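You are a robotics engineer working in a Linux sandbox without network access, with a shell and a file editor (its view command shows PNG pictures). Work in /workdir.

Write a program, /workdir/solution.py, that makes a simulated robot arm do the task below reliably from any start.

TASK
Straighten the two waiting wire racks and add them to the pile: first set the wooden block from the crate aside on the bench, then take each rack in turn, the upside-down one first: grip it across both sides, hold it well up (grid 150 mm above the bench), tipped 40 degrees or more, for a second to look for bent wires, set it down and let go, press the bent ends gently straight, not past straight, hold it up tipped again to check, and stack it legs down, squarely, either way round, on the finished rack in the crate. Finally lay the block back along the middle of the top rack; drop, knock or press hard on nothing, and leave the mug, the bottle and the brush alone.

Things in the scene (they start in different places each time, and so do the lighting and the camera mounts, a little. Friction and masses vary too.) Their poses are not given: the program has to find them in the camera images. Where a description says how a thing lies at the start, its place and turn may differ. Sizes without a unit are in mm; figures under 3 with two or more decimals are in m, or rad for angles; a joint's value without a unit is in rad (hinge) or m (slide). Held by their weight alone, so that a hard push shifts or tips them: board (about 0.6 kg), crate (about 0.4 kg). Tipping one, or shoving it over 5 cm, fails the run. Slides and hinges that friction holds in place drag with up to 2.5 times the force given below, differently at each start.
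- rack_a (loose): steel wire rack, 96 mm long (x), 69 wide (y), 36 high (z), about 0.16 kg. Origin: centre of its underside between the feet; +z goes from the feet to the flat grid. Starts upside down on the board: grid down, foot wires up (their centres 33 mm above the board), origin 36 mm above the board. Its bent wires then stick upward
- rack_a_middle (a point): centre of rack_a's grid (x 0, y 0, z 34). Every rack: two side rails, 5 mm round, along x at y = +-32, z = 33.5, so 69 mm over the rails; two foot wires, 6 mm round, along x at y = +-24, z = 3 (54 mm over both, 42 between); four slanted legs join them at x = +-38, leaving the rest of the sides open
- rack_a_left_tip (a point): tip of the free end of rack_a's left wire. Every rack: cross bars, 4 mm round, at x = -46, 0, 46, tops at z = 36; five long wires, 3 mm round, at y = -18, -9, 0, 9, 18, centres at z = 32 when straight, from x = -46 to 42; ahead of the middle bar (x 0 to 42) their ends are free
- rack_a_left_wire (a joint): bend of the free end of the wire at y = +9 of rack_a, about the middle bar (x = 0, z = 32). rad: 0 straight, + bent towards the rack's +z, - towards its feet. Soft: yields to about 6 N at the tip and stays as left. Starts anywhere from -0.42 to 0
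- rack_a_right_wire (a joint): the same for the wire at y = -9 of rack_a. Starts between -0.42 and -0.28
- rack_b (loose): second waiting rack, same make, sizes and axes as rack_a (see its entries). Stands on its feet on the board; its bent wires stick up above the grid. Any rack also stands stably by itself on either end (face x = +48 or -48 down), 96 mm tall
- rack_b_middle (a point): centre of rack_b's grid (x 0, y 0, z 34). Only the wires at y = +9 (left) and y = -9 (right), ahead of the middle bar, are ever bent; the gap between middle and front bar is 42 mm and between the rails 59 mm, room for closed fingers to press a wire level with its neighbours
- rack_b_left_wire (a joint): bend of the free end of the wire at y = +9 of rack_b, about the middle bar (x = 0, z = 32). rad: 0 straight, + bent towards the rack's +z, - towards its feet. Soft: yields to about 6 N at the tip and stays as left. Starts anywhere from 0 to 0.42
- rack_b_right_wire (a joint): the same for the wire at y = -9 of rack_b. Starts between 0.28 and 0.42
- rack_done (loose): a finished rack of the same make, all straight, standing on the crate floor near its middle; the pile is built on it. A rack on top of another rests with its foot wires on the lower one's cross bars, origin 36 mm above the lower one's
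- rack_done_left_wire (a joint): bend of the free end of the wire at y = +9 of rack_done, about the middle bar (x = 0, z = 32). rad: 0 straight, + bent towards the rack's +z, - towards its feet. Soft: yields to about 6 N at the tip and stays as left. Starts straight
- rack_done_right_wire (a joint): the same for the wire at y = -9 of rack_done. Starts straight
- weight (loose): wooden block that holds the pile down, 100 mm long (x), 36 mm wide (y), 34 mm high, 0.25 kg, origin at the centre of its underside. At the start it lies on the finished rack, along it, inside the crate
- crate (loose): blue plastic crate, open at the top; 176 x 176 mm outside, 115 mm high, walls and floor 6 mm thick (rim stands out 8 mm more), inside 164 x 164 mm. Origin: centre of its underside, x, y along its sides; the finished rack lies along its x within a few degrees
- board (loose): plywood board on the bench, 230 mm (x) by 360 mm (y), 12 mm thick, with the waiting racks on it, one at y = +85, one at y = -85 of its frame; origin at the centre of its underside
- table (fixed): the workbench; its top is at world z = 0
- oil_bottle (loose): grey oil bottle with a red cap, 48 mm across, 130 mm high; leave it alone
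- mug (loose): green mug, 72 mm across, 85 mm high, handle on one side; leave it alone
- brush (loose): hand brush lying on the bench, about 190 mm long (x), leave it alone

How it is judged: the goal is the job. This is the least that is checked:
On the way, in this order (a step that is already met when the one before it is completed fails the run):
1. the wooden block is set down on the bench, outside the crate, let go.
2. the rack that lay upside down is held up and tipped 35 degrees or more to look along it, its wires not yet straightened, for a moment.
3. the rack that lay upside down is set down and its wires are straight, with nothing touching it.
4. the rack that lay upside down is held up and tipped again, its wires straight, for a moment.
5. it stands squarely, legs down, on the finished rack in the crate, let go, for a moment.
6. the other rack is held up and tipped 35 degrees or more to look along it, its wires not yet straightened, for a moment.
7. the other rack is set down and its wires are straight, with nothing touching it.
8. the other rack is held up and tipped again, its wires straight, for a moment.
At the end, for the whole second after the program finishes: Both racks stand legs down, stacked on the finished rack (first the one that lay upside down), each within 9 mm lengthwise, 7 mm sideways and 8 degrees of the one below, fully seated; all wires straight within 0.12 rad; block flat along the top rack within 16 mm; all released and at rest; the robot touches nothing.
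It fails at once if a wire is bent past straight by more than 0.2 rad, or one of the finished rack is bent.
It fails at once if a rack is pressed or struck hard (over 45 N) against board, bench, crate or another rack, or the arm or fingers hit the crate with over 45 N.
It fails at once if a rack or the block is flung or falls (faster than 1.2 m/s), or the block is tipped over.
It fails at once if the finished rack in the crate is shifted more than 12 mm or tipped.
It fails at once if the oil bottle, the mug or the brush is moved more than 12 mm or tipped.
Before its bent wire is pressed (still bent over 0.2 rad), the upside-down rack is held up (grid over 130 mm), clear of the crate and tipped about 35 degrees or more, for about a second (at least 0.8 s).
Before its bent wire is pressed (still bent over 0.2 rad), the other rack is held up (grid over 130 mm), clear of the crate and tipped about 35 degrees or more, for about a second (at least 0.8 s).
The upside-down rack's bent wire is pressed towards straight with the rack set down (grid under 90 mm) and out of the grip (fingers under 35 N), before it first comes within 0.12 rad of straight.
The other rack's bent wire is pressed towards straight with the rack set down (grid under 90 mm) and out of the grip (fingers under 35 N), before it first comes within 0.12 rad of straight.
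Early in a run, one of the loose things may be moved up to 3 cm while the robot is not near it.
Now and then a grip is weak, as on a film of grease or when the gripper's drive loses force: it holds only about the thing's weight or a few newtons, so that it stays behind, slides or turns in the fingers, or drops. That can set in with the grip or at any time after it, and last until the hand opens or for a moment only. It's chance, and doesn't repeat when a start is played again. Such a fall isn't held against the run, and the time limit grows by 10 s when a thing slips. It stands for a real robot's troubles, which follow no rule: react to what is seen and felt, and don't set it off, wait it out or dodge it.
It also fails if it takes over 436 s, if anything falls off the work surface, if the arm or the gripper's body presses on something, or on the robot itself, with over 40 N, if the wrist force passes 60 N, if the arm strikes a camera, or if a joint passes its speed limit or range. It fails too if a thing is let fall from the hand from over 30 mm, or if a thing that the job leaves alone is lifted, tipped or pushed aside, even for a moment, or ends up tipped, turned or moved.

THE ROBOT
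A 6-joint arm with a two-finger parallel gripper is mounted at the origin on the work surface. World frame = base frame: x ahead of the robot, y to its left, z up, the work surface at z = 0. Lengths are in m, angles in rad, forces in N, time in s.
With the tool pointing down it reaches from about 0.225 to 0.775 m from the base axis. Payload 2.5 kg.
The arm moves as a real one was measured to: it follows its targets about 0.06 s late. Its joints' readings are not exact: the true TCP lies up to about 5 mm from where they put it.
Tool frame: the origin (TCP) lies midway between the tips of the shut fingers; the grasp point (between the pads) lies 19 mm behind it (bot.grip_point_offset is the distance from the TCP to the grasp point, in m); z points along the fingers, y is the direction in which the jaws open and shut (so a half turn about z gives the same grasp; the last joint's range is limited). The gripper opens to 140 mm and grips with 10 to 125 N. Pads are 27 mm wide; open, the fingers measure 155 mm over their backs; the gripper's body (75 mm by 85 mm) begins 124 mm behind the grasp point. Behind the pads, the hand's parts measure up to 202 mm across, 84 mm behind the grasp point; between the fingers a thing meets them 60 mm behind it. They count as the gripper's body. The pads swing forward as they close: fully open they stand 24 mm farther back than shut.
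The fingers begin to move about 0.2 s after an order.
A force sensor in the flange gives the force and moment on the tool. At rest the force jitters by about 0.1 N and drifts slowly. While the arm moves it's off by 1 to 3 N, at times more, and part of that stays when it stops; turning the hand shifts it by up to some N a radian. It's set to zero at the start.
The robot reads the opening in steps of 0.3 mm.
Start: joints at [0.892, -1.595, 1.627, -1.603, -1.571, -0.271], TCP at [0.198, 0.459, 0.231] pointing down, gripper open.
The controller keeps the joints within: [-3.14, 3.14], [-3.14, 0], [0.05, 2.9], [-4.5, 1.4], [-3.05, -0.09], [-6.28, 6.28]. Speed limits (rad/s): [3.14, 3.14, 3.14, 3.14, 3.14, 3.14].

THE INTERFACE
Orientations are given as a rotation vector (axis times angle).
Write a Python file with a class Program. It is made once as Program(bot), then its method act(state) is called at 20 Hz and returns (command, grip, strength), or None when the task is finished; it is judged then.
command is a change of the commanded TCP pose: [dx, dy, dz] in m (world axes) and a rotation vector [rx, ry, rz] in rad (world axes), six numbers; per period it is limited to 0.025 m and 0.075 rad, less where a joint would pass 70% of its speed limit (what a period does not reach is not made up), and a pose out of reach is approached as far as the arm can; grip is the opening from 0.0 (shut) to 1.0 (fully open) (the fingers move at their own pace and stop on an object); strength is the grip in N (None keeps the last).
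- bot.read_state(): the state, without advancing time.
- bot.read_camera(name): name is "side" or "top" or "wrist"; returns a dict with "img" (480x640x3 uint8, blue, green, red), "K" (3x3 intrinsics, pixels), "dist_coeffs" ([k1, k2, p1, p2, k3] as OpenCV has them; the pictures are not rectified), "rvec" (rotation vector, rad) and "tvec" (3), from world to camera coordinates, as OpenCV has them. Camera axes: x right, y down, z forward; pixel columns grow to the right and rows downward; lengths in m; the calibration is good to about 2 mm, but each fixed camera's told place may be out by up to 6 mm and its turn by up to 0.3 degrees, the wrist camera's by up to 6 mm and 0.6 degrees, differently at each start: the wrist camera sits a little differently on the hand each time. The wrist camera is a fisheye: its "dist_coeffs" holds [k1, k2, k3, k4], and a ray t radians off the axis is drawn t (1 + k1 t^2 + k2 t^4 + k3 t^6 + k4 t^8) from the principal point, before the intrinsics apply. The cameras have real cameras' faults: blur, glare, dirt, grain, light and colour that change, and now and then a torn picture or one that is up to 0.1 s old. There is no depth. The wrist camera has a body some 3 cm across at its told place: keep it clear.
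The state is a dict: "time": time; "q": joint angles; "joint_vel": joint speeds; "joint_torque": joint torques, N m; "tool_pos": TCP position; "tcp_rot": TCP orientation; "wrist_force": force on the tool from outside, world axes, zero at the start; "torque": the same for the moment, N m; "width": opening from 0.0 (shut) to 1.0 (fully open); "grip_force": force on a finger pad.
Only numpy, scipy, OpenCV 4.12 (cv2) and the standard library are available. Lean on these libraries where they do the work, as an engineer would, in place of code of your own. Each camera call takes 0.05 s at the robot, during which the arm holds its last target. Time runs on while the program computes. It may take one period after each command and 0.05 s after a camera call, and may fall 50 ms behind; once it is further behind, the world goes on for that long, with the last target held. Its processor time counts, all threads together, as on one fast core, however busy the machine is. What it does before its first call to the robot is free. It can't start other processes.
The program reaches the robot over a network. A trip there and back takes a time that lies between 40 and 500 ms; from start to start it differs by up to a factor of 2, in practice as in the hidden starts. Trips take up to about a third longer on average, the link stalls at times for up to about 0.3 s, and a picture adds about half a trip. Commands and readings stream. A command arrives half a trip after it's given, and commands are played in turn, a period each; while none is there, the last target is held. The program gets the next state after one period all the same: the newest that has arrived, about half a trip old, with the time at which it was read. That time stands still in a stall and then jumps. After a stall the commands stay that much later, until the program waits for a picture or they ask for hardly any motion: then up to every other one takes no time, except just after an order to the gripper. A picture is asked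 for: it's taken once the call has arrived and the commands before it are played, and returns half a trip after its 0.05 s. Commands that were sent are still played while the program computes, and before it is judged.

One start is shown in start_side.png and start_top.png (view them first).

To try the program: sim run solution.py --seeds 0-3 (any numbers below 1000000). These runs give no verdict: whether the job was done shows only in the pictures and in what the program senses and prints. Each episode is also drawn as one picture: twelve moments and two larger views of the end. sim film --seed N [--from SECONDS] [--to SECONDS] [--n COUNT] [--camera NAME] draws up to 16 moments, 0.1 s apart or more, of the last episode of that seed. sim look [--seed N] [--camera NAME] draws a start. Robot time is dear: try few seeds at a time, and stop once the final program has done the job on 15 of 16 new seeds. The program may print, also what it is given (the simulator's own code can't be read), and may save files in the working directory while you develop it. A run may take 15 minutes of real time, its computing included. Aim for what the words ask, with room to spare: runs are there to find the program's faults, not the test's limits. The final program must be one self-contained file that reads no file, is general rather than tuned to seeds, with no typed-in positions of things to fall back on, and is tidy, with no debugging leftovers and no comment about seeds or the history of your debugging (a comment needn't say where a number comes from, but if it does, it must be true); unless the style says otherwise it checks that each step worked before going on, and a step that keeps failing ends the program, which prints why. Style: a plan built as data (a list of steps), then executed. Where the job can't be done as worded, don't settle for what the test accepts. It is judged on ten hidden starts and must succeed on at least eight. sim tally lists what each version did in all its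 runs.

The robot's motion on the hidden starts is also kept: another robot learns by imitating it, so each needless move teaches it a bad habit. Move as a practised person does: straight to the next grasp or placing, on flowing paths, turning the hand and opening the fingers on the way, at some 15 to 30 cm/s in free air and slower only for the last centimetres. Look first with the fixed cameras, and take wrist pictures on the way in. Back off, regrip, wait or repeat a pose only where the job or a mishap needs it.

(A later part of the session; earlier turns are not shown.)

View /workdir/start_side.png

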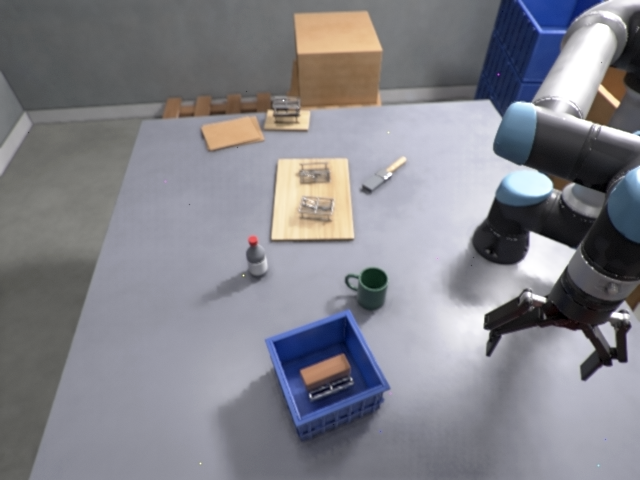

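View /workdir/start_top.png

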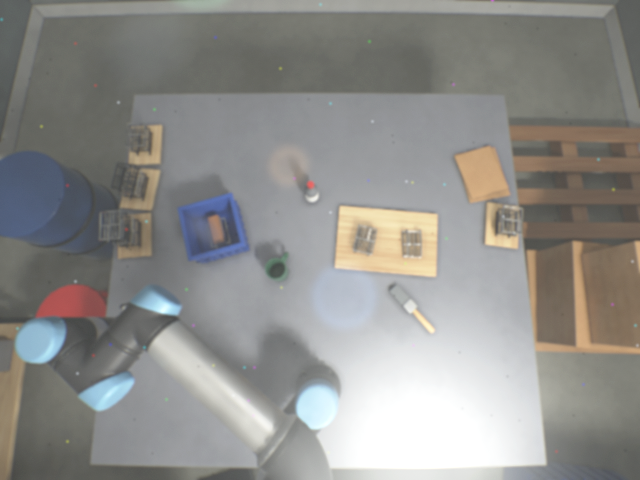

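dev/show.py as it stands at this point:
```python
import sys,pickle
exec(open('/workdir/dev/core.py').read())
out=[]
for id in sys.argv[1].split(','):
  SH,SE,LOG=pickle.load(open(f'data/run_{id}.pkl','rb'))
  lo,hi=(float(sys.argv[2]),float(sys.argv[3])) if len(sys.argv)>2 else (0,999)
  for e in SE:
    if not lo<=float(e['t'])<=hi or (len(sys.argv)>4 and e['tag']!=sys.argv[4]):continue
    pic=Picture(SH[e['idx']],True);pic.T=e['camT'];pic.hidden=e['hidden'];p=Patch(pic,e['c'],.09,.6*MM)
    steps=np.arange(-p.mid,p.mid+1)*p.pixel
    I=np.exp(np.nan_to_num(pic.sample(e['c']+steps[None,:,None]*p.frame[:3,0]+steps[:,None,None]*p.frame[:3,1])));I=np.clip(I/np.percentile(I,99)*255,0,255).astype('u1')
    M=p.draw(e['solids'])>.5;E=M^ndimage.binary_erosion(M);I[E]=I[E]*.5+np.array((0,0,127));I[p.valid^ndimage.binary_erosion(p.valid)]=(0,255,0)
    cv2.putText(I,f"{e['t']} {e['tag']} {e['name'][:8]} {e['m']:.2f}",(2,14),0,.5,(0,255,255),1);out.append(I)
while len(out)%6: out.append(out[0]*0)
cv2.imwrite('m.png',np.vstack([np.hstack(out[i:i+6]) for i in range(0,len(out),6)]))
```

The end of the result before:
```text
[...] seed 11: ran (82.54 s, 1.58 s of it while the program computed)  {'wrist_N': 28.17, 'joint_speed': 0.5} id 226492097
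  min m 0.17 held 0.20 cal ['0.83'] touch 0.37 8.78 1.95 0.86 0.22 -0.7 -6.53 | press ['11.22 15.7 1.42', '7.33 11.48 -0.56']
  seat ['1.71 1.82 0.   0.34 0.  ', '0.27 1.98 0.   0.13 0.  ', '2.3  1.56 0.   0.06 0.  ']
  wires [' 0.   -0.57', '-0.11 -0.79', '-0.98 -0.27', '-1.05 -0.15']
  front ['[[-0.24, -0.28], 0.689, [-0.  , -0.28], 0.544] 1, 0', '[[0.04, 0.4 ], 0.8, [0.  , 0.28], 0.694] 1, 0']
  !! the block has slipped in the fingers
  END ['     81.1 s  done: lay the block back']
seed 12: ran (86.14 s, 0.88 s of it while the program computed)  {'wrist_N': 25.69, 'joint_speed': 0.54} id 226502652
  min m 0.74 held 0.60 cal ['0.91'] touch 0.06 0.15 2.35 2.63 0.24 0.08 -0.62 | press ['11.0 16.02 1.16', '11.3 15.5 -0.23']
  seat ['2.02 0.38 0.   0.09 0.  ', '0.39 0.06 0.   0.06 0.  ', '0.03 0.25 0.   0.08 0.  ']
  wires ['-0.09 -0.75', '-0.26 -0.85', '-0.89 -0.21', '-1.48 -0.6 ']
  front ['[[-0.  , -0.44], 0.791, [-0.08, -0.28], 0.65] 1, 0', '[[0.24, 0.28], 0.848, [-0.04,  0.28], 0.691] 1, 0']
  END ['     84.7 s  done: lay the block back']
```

```bash
cd /workdir; for s in 5 6 11; do awk "/^seed $s: /{f=1;next} /^seed /{f=0} f" log1.txt | grep -v -e done: -e wires -e front\ up | cut -c1-130; done;  python3 dev/plot.py 226356386 8 46; python3 dev/show.py 226356743; cp m.png m2.png;  python3 dev/show.py 226492097
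```

View /workdir/p.png

View /workdir/m.png

View /workdir/m2.png

```text
  peaks (forces smoothed over 0.04 s; joint_speed as a share of its limit): {'wrist_N': 52.47, 'joint_speed': 0.55}
  printed:
    id 226356386
      0.0 calibrated [-1.15  4.53 -3.24] 0.82710207
      3.2 measure block feet m 0.79 [545.94 295.94  59.  ] d [-9.06 -4.06  0.  ] ang 5.4
      3.2 measure finished rack feet m 0.79 [549.47 291.8   24.  ] d [ 3.54 -4.14  0.  ] ang 2.6
      8.9 touch block 0.05 False True
     10.8 measure upside-down rack grid m 0.64 [ 500.7  -307.49   30.  ] d [ -3.44 -11.24   0.  ] ang 1.4
     10.8 measure upside-down rack feet m 0.31 [ 500.33 -314.19   30.  ] d [-0.38 -6.71 -0.  ] ang 0.6
     14.8 held upside-down rack m 0.77 d [-0.06  0.84  5.77] ang 0.9 gain 0.089
     17.6 touch upside-down rack 9.86 True True
     18.6 measure upside-down rack grid m 0.84 [ 501.93 -309.28   30.  ] d [ 1.23 -1.79  0.  ] ang 0.0
     22.6 press 10.55 15.66 1.15 True
     26.0 measure upside-down rack grid m 0.86 [ 500.15 -308.47   31.15] d [-1.78  0.81  1.15] ang 0.2
     29.2 held upside-down rack m 0.84 d [ 0.21  0.25 -0.  ] ang 0.0 gain 0.000
     31.9 touch upside-down rack 8.89 True True
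     34.5 measure upside-down rack front m 0.76 [ 492.47 -308.16   61.15] d [-8.23 -0.67 -0.  ] ang 1.4
     39.0 held upside-down rack m 0.52 d [1.23 0.8  0.  ] ang 0.7 gain 0.019
     39.0 measure finished rack feet m 0.76 [549.6  292.66  25.15] d [0.13 0.86 1.15] ang 0.2
     41.8 touch upside-down rack 2.74 False True
     43.4 measure upside-down rack feet m 0.78 [547.47 293.77  61.15] d [-2.13  1.1   0.  ] ang 0.2
     43.4 seat upside-down rack [2.37 0.32 0.   0.2  0.  ]
     45.5 measure upright rack feet m 0.71 [ 485.81 -140.06   31.15] d [-0.15 -6.47  1.15] ang 1.2
     49.7 held upright rack m 0.68 d [-1.07 -0.03 -0.  ] ang 0.4 gain 0.026
     53.8 touch upright rack 0.21 False True
     54.8 measure upright rack feet m 0.87 [ 486.02 -141.16   31.15] d [ 0.2 -1.1  0. ] ang 0.7
     58.7 press 8.45 14.11 -0.38 True
     61.4 measure upright rack feet m 0.86 [ 485.28 -142.8    30.77] d [-0.74 -1.65 -0.38] ang 0.5
     64.6 held upright rack m 0.68 d [-0.32  0.03  0.  ] ang 0.3 gain 0.020
     68.1 held upright rack m 0.55 d [ 0.1  -0.21 -0.  ] ang 0.1 gain 0.016
     68.1 measure upside-down rack feet m 0.74 [547.86 294.47  60.77] d [ 0.39  0.7  -0.38] ang 0.6
     71.3 touch upright rack -0.2 False True
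     72.4 measure upright rack feet m 0.67 [547.49 294.61  96.77] d [-0.37  0.14  0.  ] ang 0.0
     72.4 seat upright rack [0.4  0.01 0.   0.03 0.  ]
     74.2 measure block feet m 0.92 [520.07  63.78  17.77] d [ 0.07 -1.22  0.77] ang 0.6
     77.7 held block m 0.52 d [-0.91  0.06 -0.  ] ang 0.4 gain 0.039
     77.7 measure upright rack feet m 0.63 [548.35 295.15  96.77] d [0.86 0.54 0.  ] ang 0.2
     80.6 touch block -0.4 False True
     81.7 measure block feet m 0.84 [547.99 295.04 131.77] d [-0.36 -0.11  0.  ] ang 0.1
     81.7 seat block [0.3  0.23 0.   0.05 0.  ]
  peaks (forces smoothed over 0.04 s; joint_speed as a share of its limit): {'wrist_N': 23.58, 'joint_speed': 0.51}
  printed:
    id 226356743
      0.0 calibrated [-0.99 -1.68  3.32] 0.8643832
      3.8 measure block feet m 0.71 [598.05 251.53  59.  ] d [ 8.05 -8.47  0.  ] ang 1.3
      3.8 measure finished rack feet m 0.58 [596.62 254.2   24.  ] d [-1.43  2.66  0.  ] ang 4.1
      9.8 touch block -0.08 False True
     12.0 measure upside-down rack grid m 0.63 [ 500.93 -379.06   30.  ] d [-3.3 -4.6  0. ] ang 3.7
     12.0 measure upside-down rack feet m 0.18 [ 509.96 -369.78   30.  ] d [ 9.02  9.28 -0.  ] ang 0.4
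     16.1 held upside-down rack m 0.73 d [0.04 0.27 0.  ] ang 0.1 gain 0.029
     20.1 touch upside-down rack 0.21 False True
     21.4 measure upside-down rack grid m 0.83 [ 500.57 -379.67   30.  ] d [-0.37 -0.61  0.  ] ang 0.2
     25.5 press 10.07 14.65 1.39 True
     28.9 measure upside-down rack grid m 0.77 [ 499.86 -378.93   31.39] d [-0.71  0.74  1.39] ang 0.2
     32.3 held upside-down rack m 0.77 d [0.97 0.51 0.  ] ang 0.1 gain 0.010
     35.5 touch upside-down rack 3.24 False True
     38.1 measure upside-down rack front m 0.62 [ 495.36 -377.94   61.39] d [-5.57  1.12  0.  ] ang 0.6
     42.8 held upside-down rack m 0.44 d [1.38 0.3  0.  ] ang 0.1 gain 0.038
     42.8 measure finished rack feet m 0.72 [596.73 254.58  25.39] d [0.11 0.38 1.39] ang 0.6
     45.7 touch upside-down rack 2.52 False True
     47.4 measure upside-down rack feet m 0.72 [594.23 255.05  61.39] d [-2.5   0.47  0.  ] ang 0.1
     47.4 seat upside-down rack [2.54 0.2  0.   0.08 0.  ]
     49.7 measure upright rack feet m 0.79 [ 526.86 -209.43   31.39] d [-1.24 -4.32  1.39] ang 1.2
     53.7 held upright rack m 0.74 d [0.45 0.17 0.  ] ang 0.2 gain 0.004
     58.0 touch upright rack 0.15 False True
     59.2 measure upright rack feet m 0.86 [ 527.03 -210.08   31.39] d [ 0.17 -0.64  0.  ] ang 0.2
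     63.0 press 7.87 12.99 -0.37 True
     65.8 measure upright rack feet m 0.84 [ 525.68 -210.97   31.01] d [-1.35 -0.89 -0.37] ang 0.7
     69.1 held upright rack m 0.73 d [ 0.81  0.08 -0.  ] ang 0.1 gain 0.004
     72.5 held upright rack m 0.56 d [0.34 0.2  0.  ] ang 0.0 gain 0.012
     72.5 measure upside-down rack feet m 0.66 [594.3  255.61  61.01] d [ 0.07  0.56 -0.37] ang 0.3
     75.9 touch upright rack -0.23 False True
     77.0 measure upright rack feet m 0.64 [593.98 255.31  97.01] d [-0.32 -0.29  0.  ] ang 0.2
     77.0 seat upright rack [0.23 0.37 0.   0.18 0.  ]
     78.7 measure block feet m 0.78 [540.62  53.64  18.01] d [ 0.62 -1.36  1.01] ang 0.3
     82.4 held block m 0.72 d [-2.47 -0.16  4.94] ang 3.7 gain 0.122
    the block has slipped in the fingers
     82.4 measure upright rack feet m 0.63 [594.57 255.65  97.01] d [0.59 0.34 0.  ] ang 0.1
     87.0 touch block -5.21 False True
     88.2 measure block feet m 0.69 [593.02 255.36 132.01] d [-1.55 -0.3   0.  ] ang 0.0
     88.2 seat block [1.42 0.7  0.   0.04 0.  ]
  peaks (forces smoothed over 0.04 s; joint_speed as a share of its limit): {'wrist_N': 28.17, 'joint_speed': 0.5}
  printed:
    id 226492097
      0.0 calibrated [-0.88 -4.64 -1.21] 0.83108306
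      2.8 measure block feet m 0.86 [470.64 275.81  59.  ] d [5.64 0.81 0.  ] ang 6.0
      2.8 measure finished rack feet m 0.83 [465.8  275.78  24.  ] d [-4.84 -0.03  0.  ] ang 0.1
      8.2 touch block 0.37 False True
     10.2 measure upside-down rack grid m 0.63 [ 521.83 -365.04   30.  ] d [ 1.6  -7.67  0.  ] ang 0.8
     10.2 measure upside-down rack feet m 0.17 [ 531.66 -354.69   30.  ] d [ 9.83 10.35 -0.  ] ang 0.2
     13.8 held upside-down rack m 0.20 d [-2.84  1.    0.  ] ang 0.0 gain 0.014
     16.4 touch upside-down rack 8.78 True True
     17.5 measure upside-down rack grid m 0.85 [ 523.49 -371.13   30.  ] d [ 1.66 -6.08  0.  ] ang 0.0
     21.3 press 11.22 15.7 1.42 True
     24.8 measure upside-down rack grid m 0.80 [ 522.37 -370.38   31.42] d [-1.12  0.75  1.42] ang 0.7
     27.8 held upside-down rack m 0.87 d [0.18 1.45 3.07] ang 2.4 gain 0.057
     31.2 touch upside-down rack 1.95 False True
     33.8 measure upside-down rack front m 0.61 [ 518.37 -364.93   61.42] d [-3.46  0.12  0.  ] ang 0.0
     38.2 held upside-down rack m 0.54 d [ 0.18  1.63 -0.  ] ang 0.2 gain 0.004
     38.2 measure finished rack feet m 0.79 [465.17 274.63  25.42] d [-0.63 -1.15  1.42] ang 0.6
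     41.2 touch upside-down rack 0.86 False True
     42.9 measure upside-down rack feet m 0.74 [463.06 273.3   61.42] d [-2.11 -1.33  0.  ] ang 0.3
     42.9 seat upside-down rack [1.71 1.82 0.   0.34 0.  ]
     45.0 measure upright rack feet m 0.77 [ 534.   -196.69   31.42] d [ 4.1  -6.64  1.42] ang 1.0
     48.6 held upright rack m 0.72 d [1.64 1.03 2.54] ang 1.1 gain 0.041
     52.3 touch upright rack 0.22 False True
     53.5 measure upright rack feet m 0.81 [ 536.34 -197.98   31.42] d [ 2.34 -1.29  0.  ] ang 0.2
     57.1 press 7.33 11.48 -0.56 True
     59.8 measure upright rack feet m 0.74 [ 534.93 -198.93   30.85] d [-1.4  -0.95 -0.56] ang 0.6
     62.8 held upright rack m 0.71 d [ 0.77  1.16 -0.  ] ang 0.2 gain 0.025
     66.1 held upright rack m 0.58 d [ 0.41  1.27 -0.  ] ang 0.3 gain 0.010
     66.1 measure upside-down rack feet m 0.69 [463.51 272.71  60.85] d [ 0.45 -0.59 -0.56] ang 0.0
     69.0 touch upright rack -0.7 False True
     70.2 measure upright rack feet m 0.68 [463.26 270.72  96.85] d [-0.25 -1.98  0.  ] ang 0.1
     70.2 seat upright rack [0.27 1.98 0.   0.13 0.  ]
     71.7 measure block feet m 0.92 [539.74  46.44  17.85] d [-0.26 -3.56  0.85] ang 0.9
     75.3 held block m 0.84 d [-2.81  0.8   5.77] ang 3.8 gain 0.163
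    the block has slipped in the fingers
     75.3 measure upright rack feet m 0.67 [463.58 269.78  96.85] d [ 0.32 -0.95  0.  ] ang 0.2
     79.5 touch block -6.53 False True
     80.7 measure block feet m 0.81 [460.95 268.87 131.85] d [-2.63 -0.9   0.  ] ang 0.1
     80.7 seat block [2.3  1.56 0.   0.06 0.  ]
```

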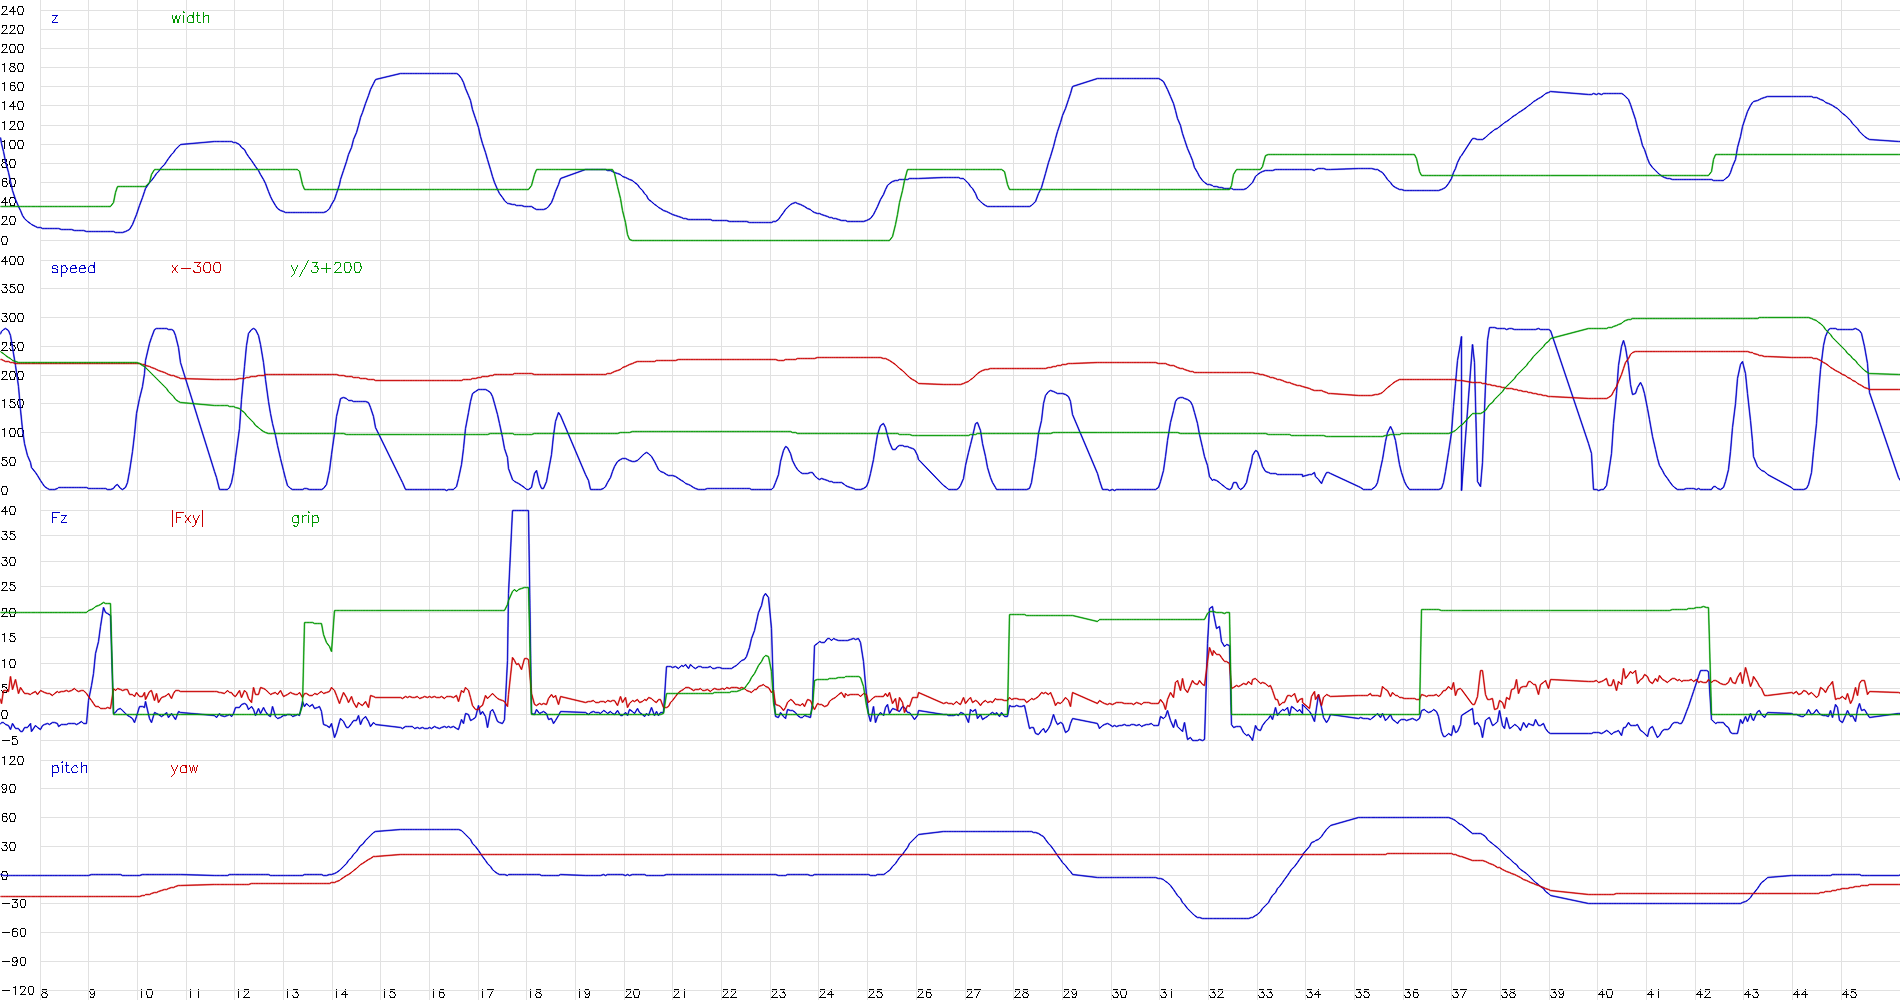

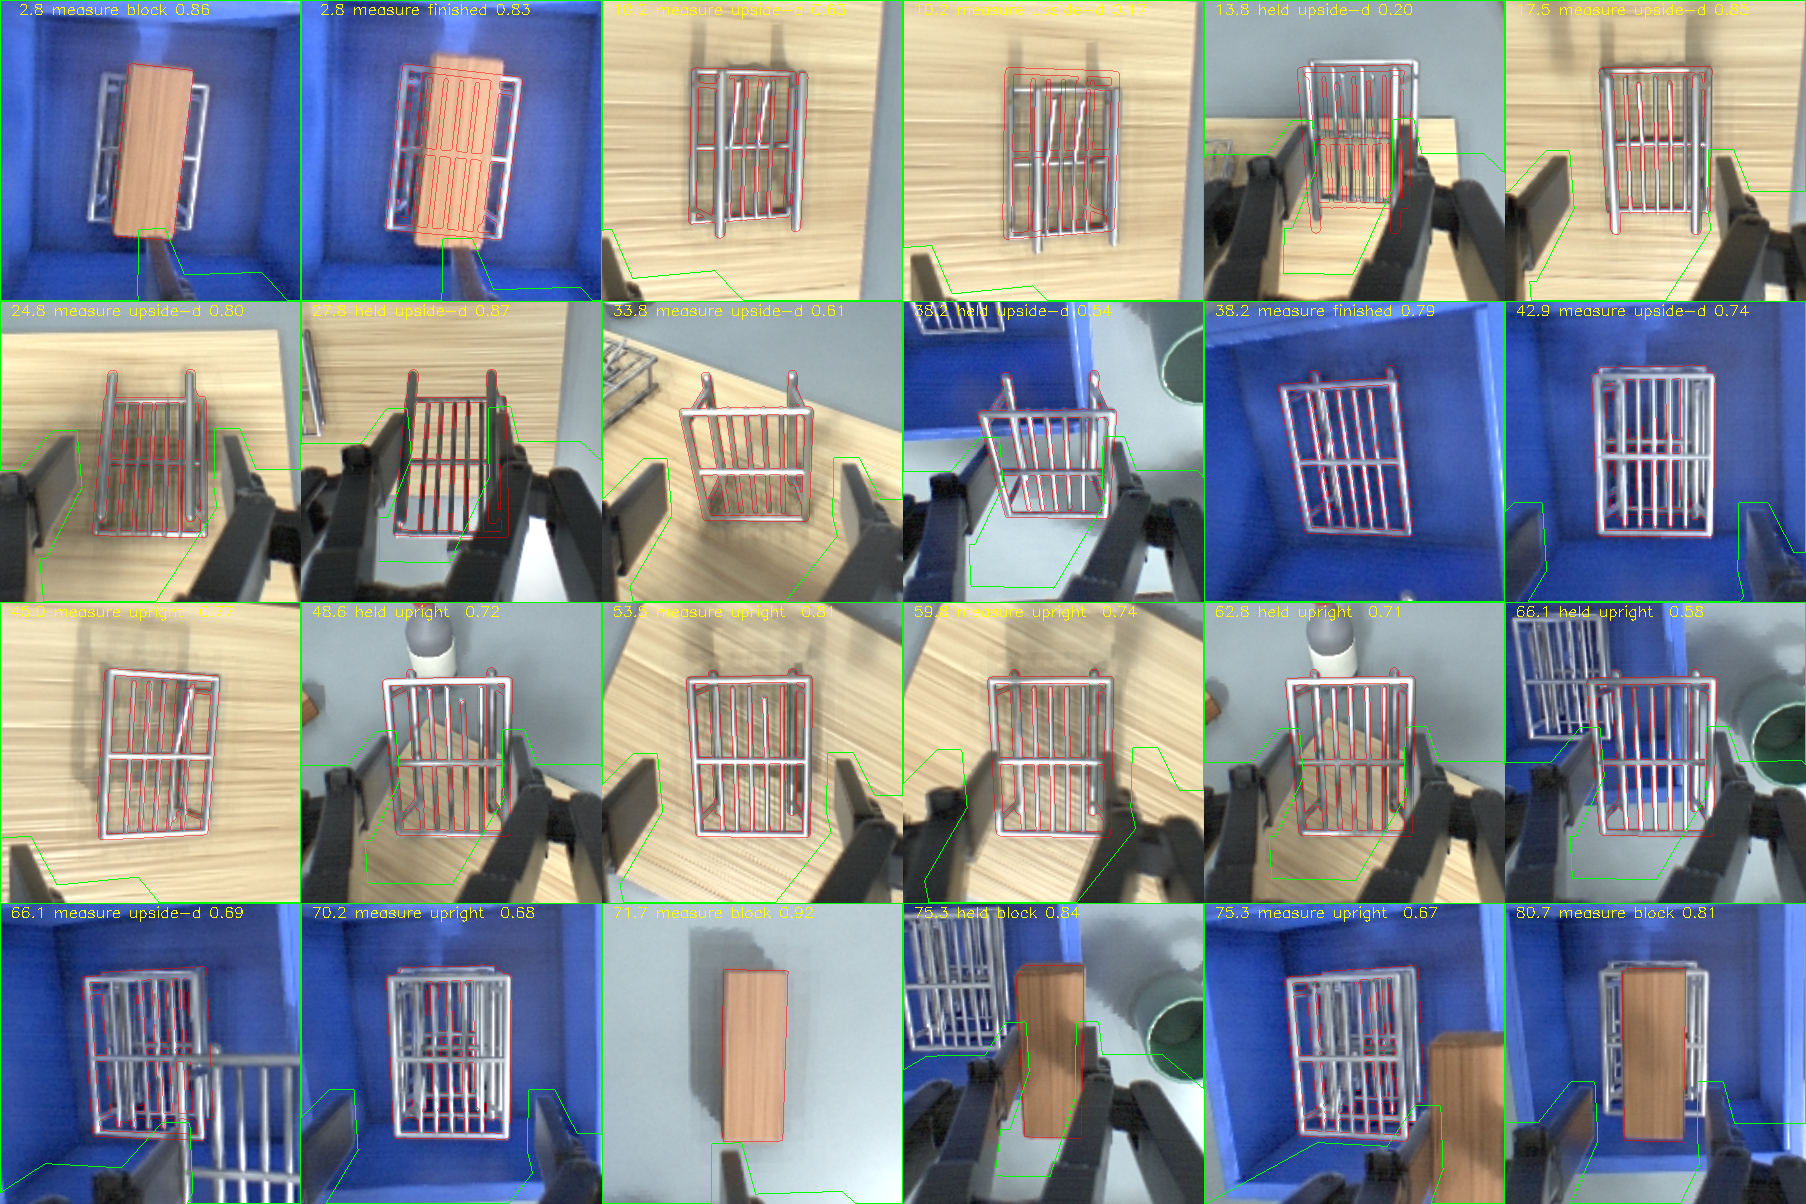

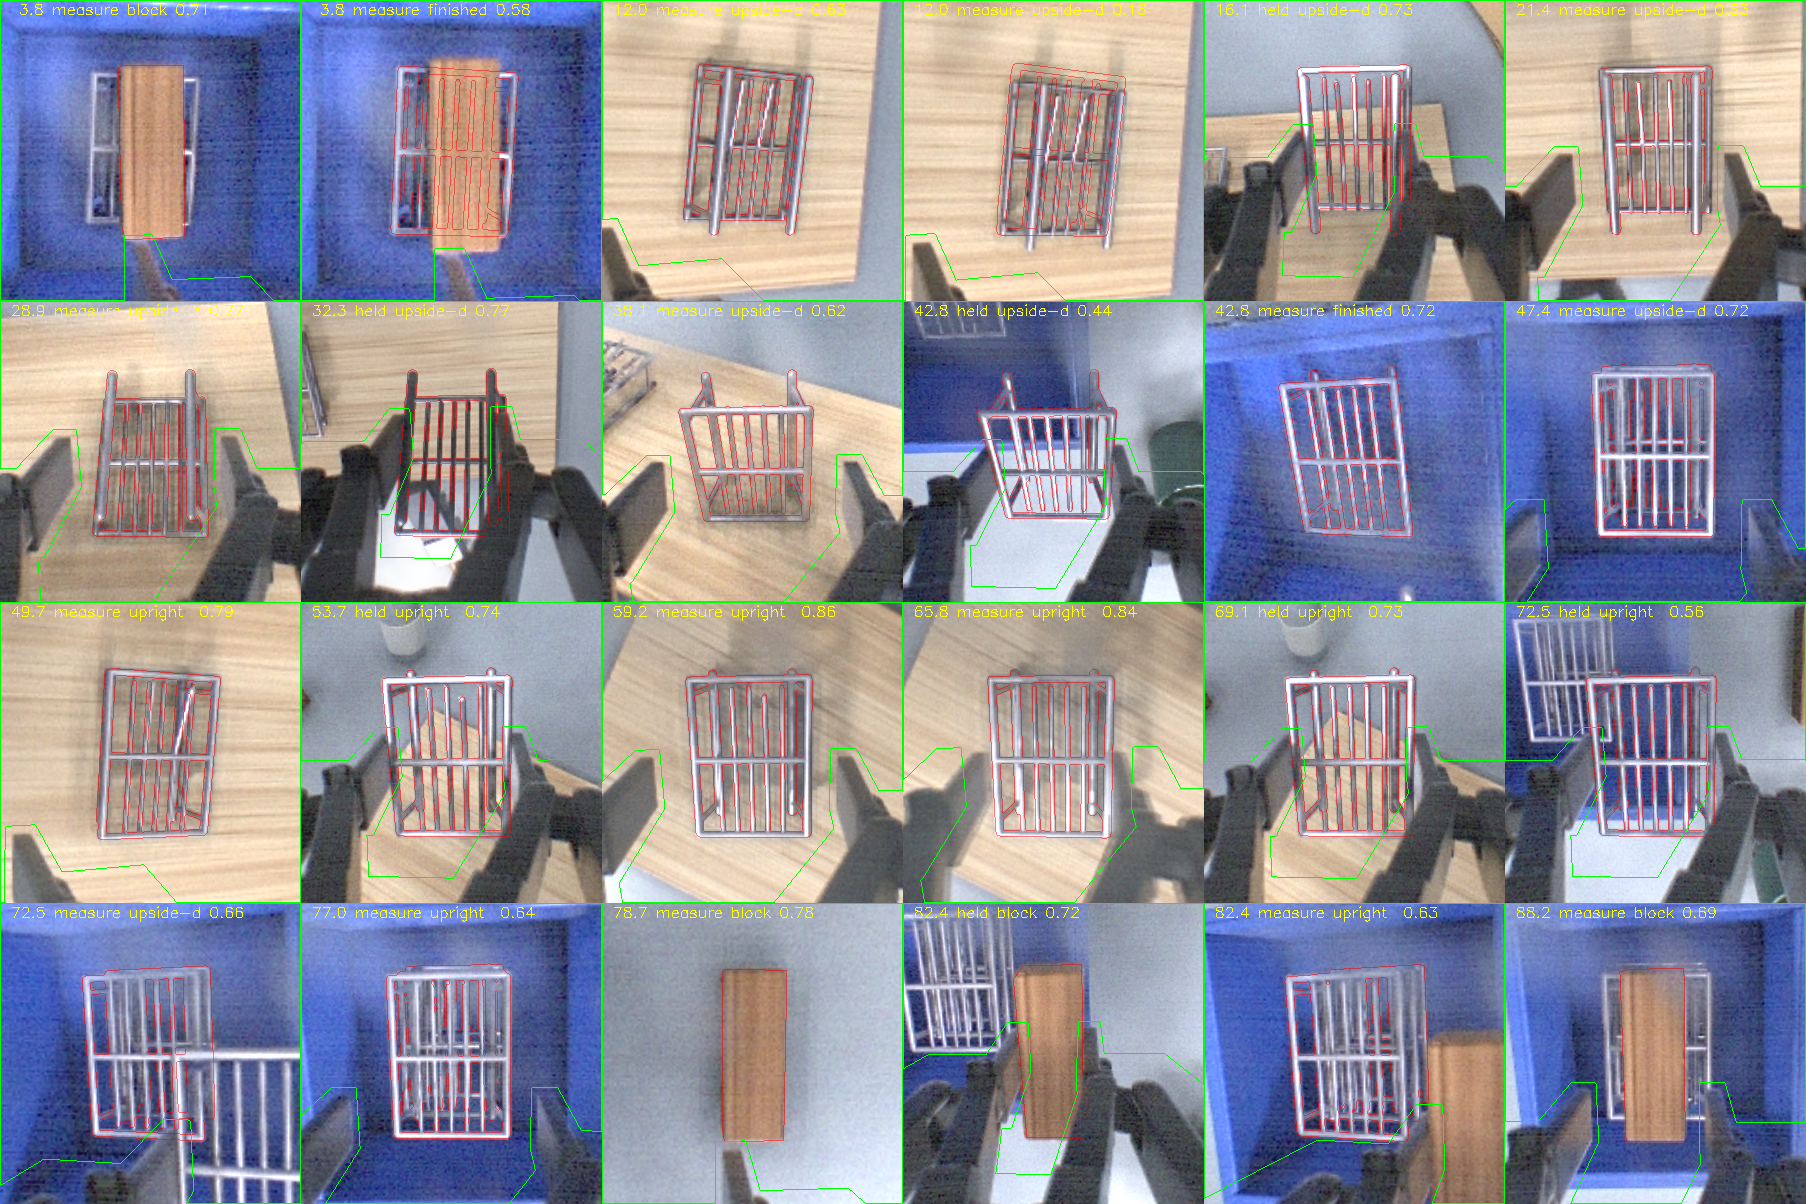

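```bash
cd /workdir; cat dev/run.py > dev/x.py; cat >> dev/x.py <<'E'
_creep=Arm.creep
CNT=[0]
def creep(s,depth,done,speed=.004,lead=.0014):
    global GRIP_FORCE
    if s.span is None: return (yield from _creep(s,depth,done,speed,lead))
    CNT[0]+=1
    GRIP_FORCE=10.0; s.gripped_at=None
    yield from s.wait(.6)
    f0=s.force_level();o=[]
    for i in range(70):
        yield from s.step(shift(z=-.00015)@s.T)
        if i%4==0:o.append('%.0f/%.0f'%(s.forces[-1]-f0,s.state['grip_force']))
        if s.forces[-1]-f0>33:break
    print('PUSH',' '.join(o))
    GRIP_FORCE=17.0 if CNT[0]==1 else 10.0
    return True
Arm.creep=creep
_mp=make_plan
def make_plan(): return _mp()[:6]
E
sim run dev/x.py --seeds 5,7 | grep -e PUSH -e seed -e peaks -e held; cat > dev/gf.py <<'E'
import sys,pickle,numpy as np
SH,SE,LOG=pickle.load(open(f'data/run_{sys.argv[1]}.pkl','rb'))
for s,r in LOG:
    if float(sys.argv[2])<s['time']<float(sys.argv[3]): print('%.2f:z%.0f w%.1f g%.1f F%.1f'%(s['time'],s['tool_pos'][2]*1e3,s['width']*140,s['grip_force'],s['wrist_force'][2]),end=' | ')
print()
E
python3 dev/gf.py 226356386 13.3 14.3; python3 dev/gf.py 226356386 28.8 30.2;python3 dev/gf.py 226492097 12.2 13.6; python3 dev/gf.py 226476401 34.8 36.8
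```

```text
seed 5: ran (56.08 s, 0.69 s of it while the program computed)
  peaks (forces smoothed over 0.04 s; joint_speed as a share of its limit): {'wrist_N': 46.49, 'joint_speed': 0.46}
    PUSH 0/20 0/20 0/20 1/20 1/20 1/20 3/20 11/21 18/21 27/22 32/23
     16.5 held upside-down rack m 0.75 d [-1.33  0.14  0.  ] ang 0.0 gain 0.026
    PUSH 0/18 0/18 0/18 0/18 0/18 0/18 4/18 10/18 16/19 23/19 29/20
     33.8 held upside-down rack m 0.84 d [ 0.23  0.27 -0.  ] ang 0.0 gain 0.001
    PUSH 0/13 0/13 2/13 7/14 11/14 15/14 19/14 23/14 26/15 27/15 31/15 28/15 27/15 29/15 30/15 28/14 27/14 26/14
     47.8 held upside-down rack m 0.52 d [ 1.16  0.91 -0.  ] ang 0.8 gain 0.017
    PUSH 0/14 -0/14 2/14 6/15 10/15 16/15 20/15 26/16 29/16 32/16
seed 7: ran (53.2 s, 0.72 s of it while the program computed)
  peaks (forces smoothed over 0.04 s; joint_speed as a share of its limit): {'wrist_N': 41.75, 'joint_speed': 0.47}
    PUSH 0/20 0/20 -0/20 0/20 -0/20 1/20 8/21 15/21 22/22 28/22
     16.1 held upside-down rack m 0.82 d [-0.4   0.72  0.  ] ang 0.1 gain 0.028
    PUSH 0/18 0/18 1/18 1/18 1/18 1/18 8/18 14/19 21/19 27/20 33/20
     32.9 held upside-down rack m 0.75 d [-0.41  0.99 -0.  ] ang 0.1 gain 0.007
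    PUSH 0/13 0/13 2/14 7/14 11/14 15/14 20/15 24/15 28/15 31/15
     45.2 held upside-down rack m 0.59 d [0.59 1.   3.48] ang 0.8 gain 0.043
    PUSH -0/15 0/15 5/15 10/15 16/16 21/16 26/16 31/16 33/17
seed 5 drawn, picture: /workdir/pics/film_31_5.png
seed 7 drawn, picture: /workdir/pics/film_31_7.png
13.33:z29 w71.8 g0.0 F-0.1 | 13.39:z29 w57.8 g1.8 F2.5 | 13.44:z29 w52.9 g17.9 F1.6 | 13.47:z29 w52.9 g17.9 F2.1 | 13.54:z29 w52.9 g17.9 F1.6 | 13.59:z29 w52.9 g17.9 F1.9 | 13.63:z29 w52.9 g17.8 F1.2 | 13.69:z29 w52.9 g17.8 F1.4 | 13.74:z29 w52.9 g17.8 F1.5 | 13.78:z29 w52.9 g17.7 F0.5 | 13.83:z29 w52.9 g15.6 F-1.9 | 13.88:z30 w52.9 g14.0 F-2.2 | 13.94:z33 w52.9 g13.2 F-2.5 | 13.99:z37 w52.9 g12.3 F-1.7 | 14.04:z42 w52.3 g20.4 F-4.4 | 14.08:z48 w52.3 g20.4 F-3.5 | 14.14:z58 w52.3 g20.4 F-1.3 | 14.18:z63 w52.3 g20.4 F-0.8 | 14.23:z72 w52.3 g20.4 F-1.4 | 14.29:z81 w52.3 g20.4 F-2.5 | 
28.82:z97 w52.6 g19.3 F0.1 | 28.87:z106 w52.6 g19.3 F-1.2 | 28.91:z113 w52.6 g19.3 F-2.0 | 28.97:z123 w52.6 g19.3 F-1.6 | 29.01:z129 w52.6 g19.3 F-1.8 | 29.06:z138 w52.6 g19.3 F-3.6 | 29.12:z147 w52.6 g19.3 F-3.2 | 29.16:z153 w52.6 g19.3 F-1.8 | 29.22:z160 w52.6 g19.3 F-0.8 | 29.73:z169 w52.6 g18.2 F-1.8 | 29.77:z169 w52.6 g18.6 F-2.8 | 29.82:z169 w52.6 g18.6 F-2.1 | 29.88:z169 w52.6 g18.6 F-2.1 | 29.93:z169 w52.6 g18.6 F-1.7 | 29.98:z169 w52.6 g18.6 F-2.0 | 30.02:z169 w52.6 g18.6 F-2.3 | 30.07:z169 w52.6 g18.6 F-2.1 | 30.12:z169 w52.6 g18.6 F-2.3 | 30.18:z169 w52.6 g18.6 F-2.1 | 
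12.24:z29 w74.0 g0.0 F0.6 | 12.28:z28 w74.0 g0.0 F1.0 | 12.34:z28 w74.0 g0.0 F0.6 | 12.39:z29 w74.0 g0.0 F0.5 | 12.45:z29 w73.2 g0.0 F1.1 | 12.50:z29 w61.9 g0.5 F1.1 | 12.54:z29 w52.9 g18.6 F9.8 | 12.59:z29 w52.9 g17.6 F2.5 | 12.64:z29 w52.9 g17.7 F2.4 | 12.70:z29 w52.9 g17.7 F2.3 | 12.75:z29 w52.9 g17.7 F2.2 | 12.79:z29 w52.9 g17.6 F1.6 | 12.83:z29 w52.9 g17.5 F-0.3 | 12.90:z30 w52.9 g17.4 F-2.1 | 12.94:z31 w52.9 g17.3 F-2.9 | 13.00:z35 w52.9 g15.4 F-1.4 | 13.04:z40 w52.1 g19.4 F-2.3 | 13.09:z47 w52.1 g19.4 F-1.1 | 13.14:z55 w52.1 g19.4 F-1.6 | 13.18:z63 w52.1 g19.4 F-0.5 | 13.24:z73 w52.1 g19.4 F0.6 | 13.29:z83 w52.1 g19.4 F-0.3 | 13.35:z93 w52.1 g19.4 F-3.0 | 13.38:z99 w52.1 g19.4 F-2.5 | 13.44:z110 w52.1 g19.4 F-2.7 | 13.49:z119 w52.1 g19.4 F-1.3 | 13.54:z128 w52.1 g19.4 F-2.0 | 
34.83:z52 w89.0 g0.0 F-1.2 | 34.88:z52 w89.0 g0.0 F-1.5 | 34.93:z52 w89.0 g0.0 F-1.5 | 34.99:z52 w89.0 g0.0 F-1.6 | 35.03:z52 w89.0 g0.0 F-1.6 | 35.08:z52 w89.0 g0.0 F-1.5 | 35.14:z52 w88.2 g0.0 F-1.9 | 35.19:z52 w77.0 g0.0 F-2.0 | 35.23:z52 w68.8 g1.1 F-2.2 | 35.29:z52 w67.7 g20.5 F0.4 | 35.33:z52 w67.7 g20.5 F0.1 | 35.38:z52 w67.7 g20.5 F-0.4 | 35.43:z52 w67.7 g20.5 F-0.2 | 35.49:z52 w68.2 g8.8 F-1.5 | 35.54:z52 w68.2 g8.3 F-2.0 | 35.59:z52 w68.2 g8.1 F-2.0 | 35.62:z52 w68.5 g8.1 F-2.5 | 35.69:z55 w67.4 g21.9 F-3.9 | 35.73:z57 w67.4 g21.9 F-4.1 | 35.78:z61 w67.4 g21.9 F0.1 | 35.84:z62 w67.4 g21.9 F-2.4 | 35.89:z62 w67.4 g21.9 F-3.1 | 35.93:z62 w67.4 g21.9 F-2.9 | 35.98:z62 w67.4 g21.9 F-3.0 | 36.03:z62 w67.4 g21.9 F-3.1 | 36.08:z62 w67.4 g21.9 F-3.5 | 36.13:z62 w67.4 g21.9 F-3.5 | 36.18:z63 w67.4 g21.9 F-3.0 | 36.24:z65 w67.4 g21.9 F-2.8 | 36.29:z68 w67.4 g21.9 F-1.9 | 36.33:z70 w67.4 g21.9 F-2.5 | 36.38:z73 w67.4 g21.9 F-1.8 | 36.43:z75 w67.4 g21.9 F-2.3 |
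```

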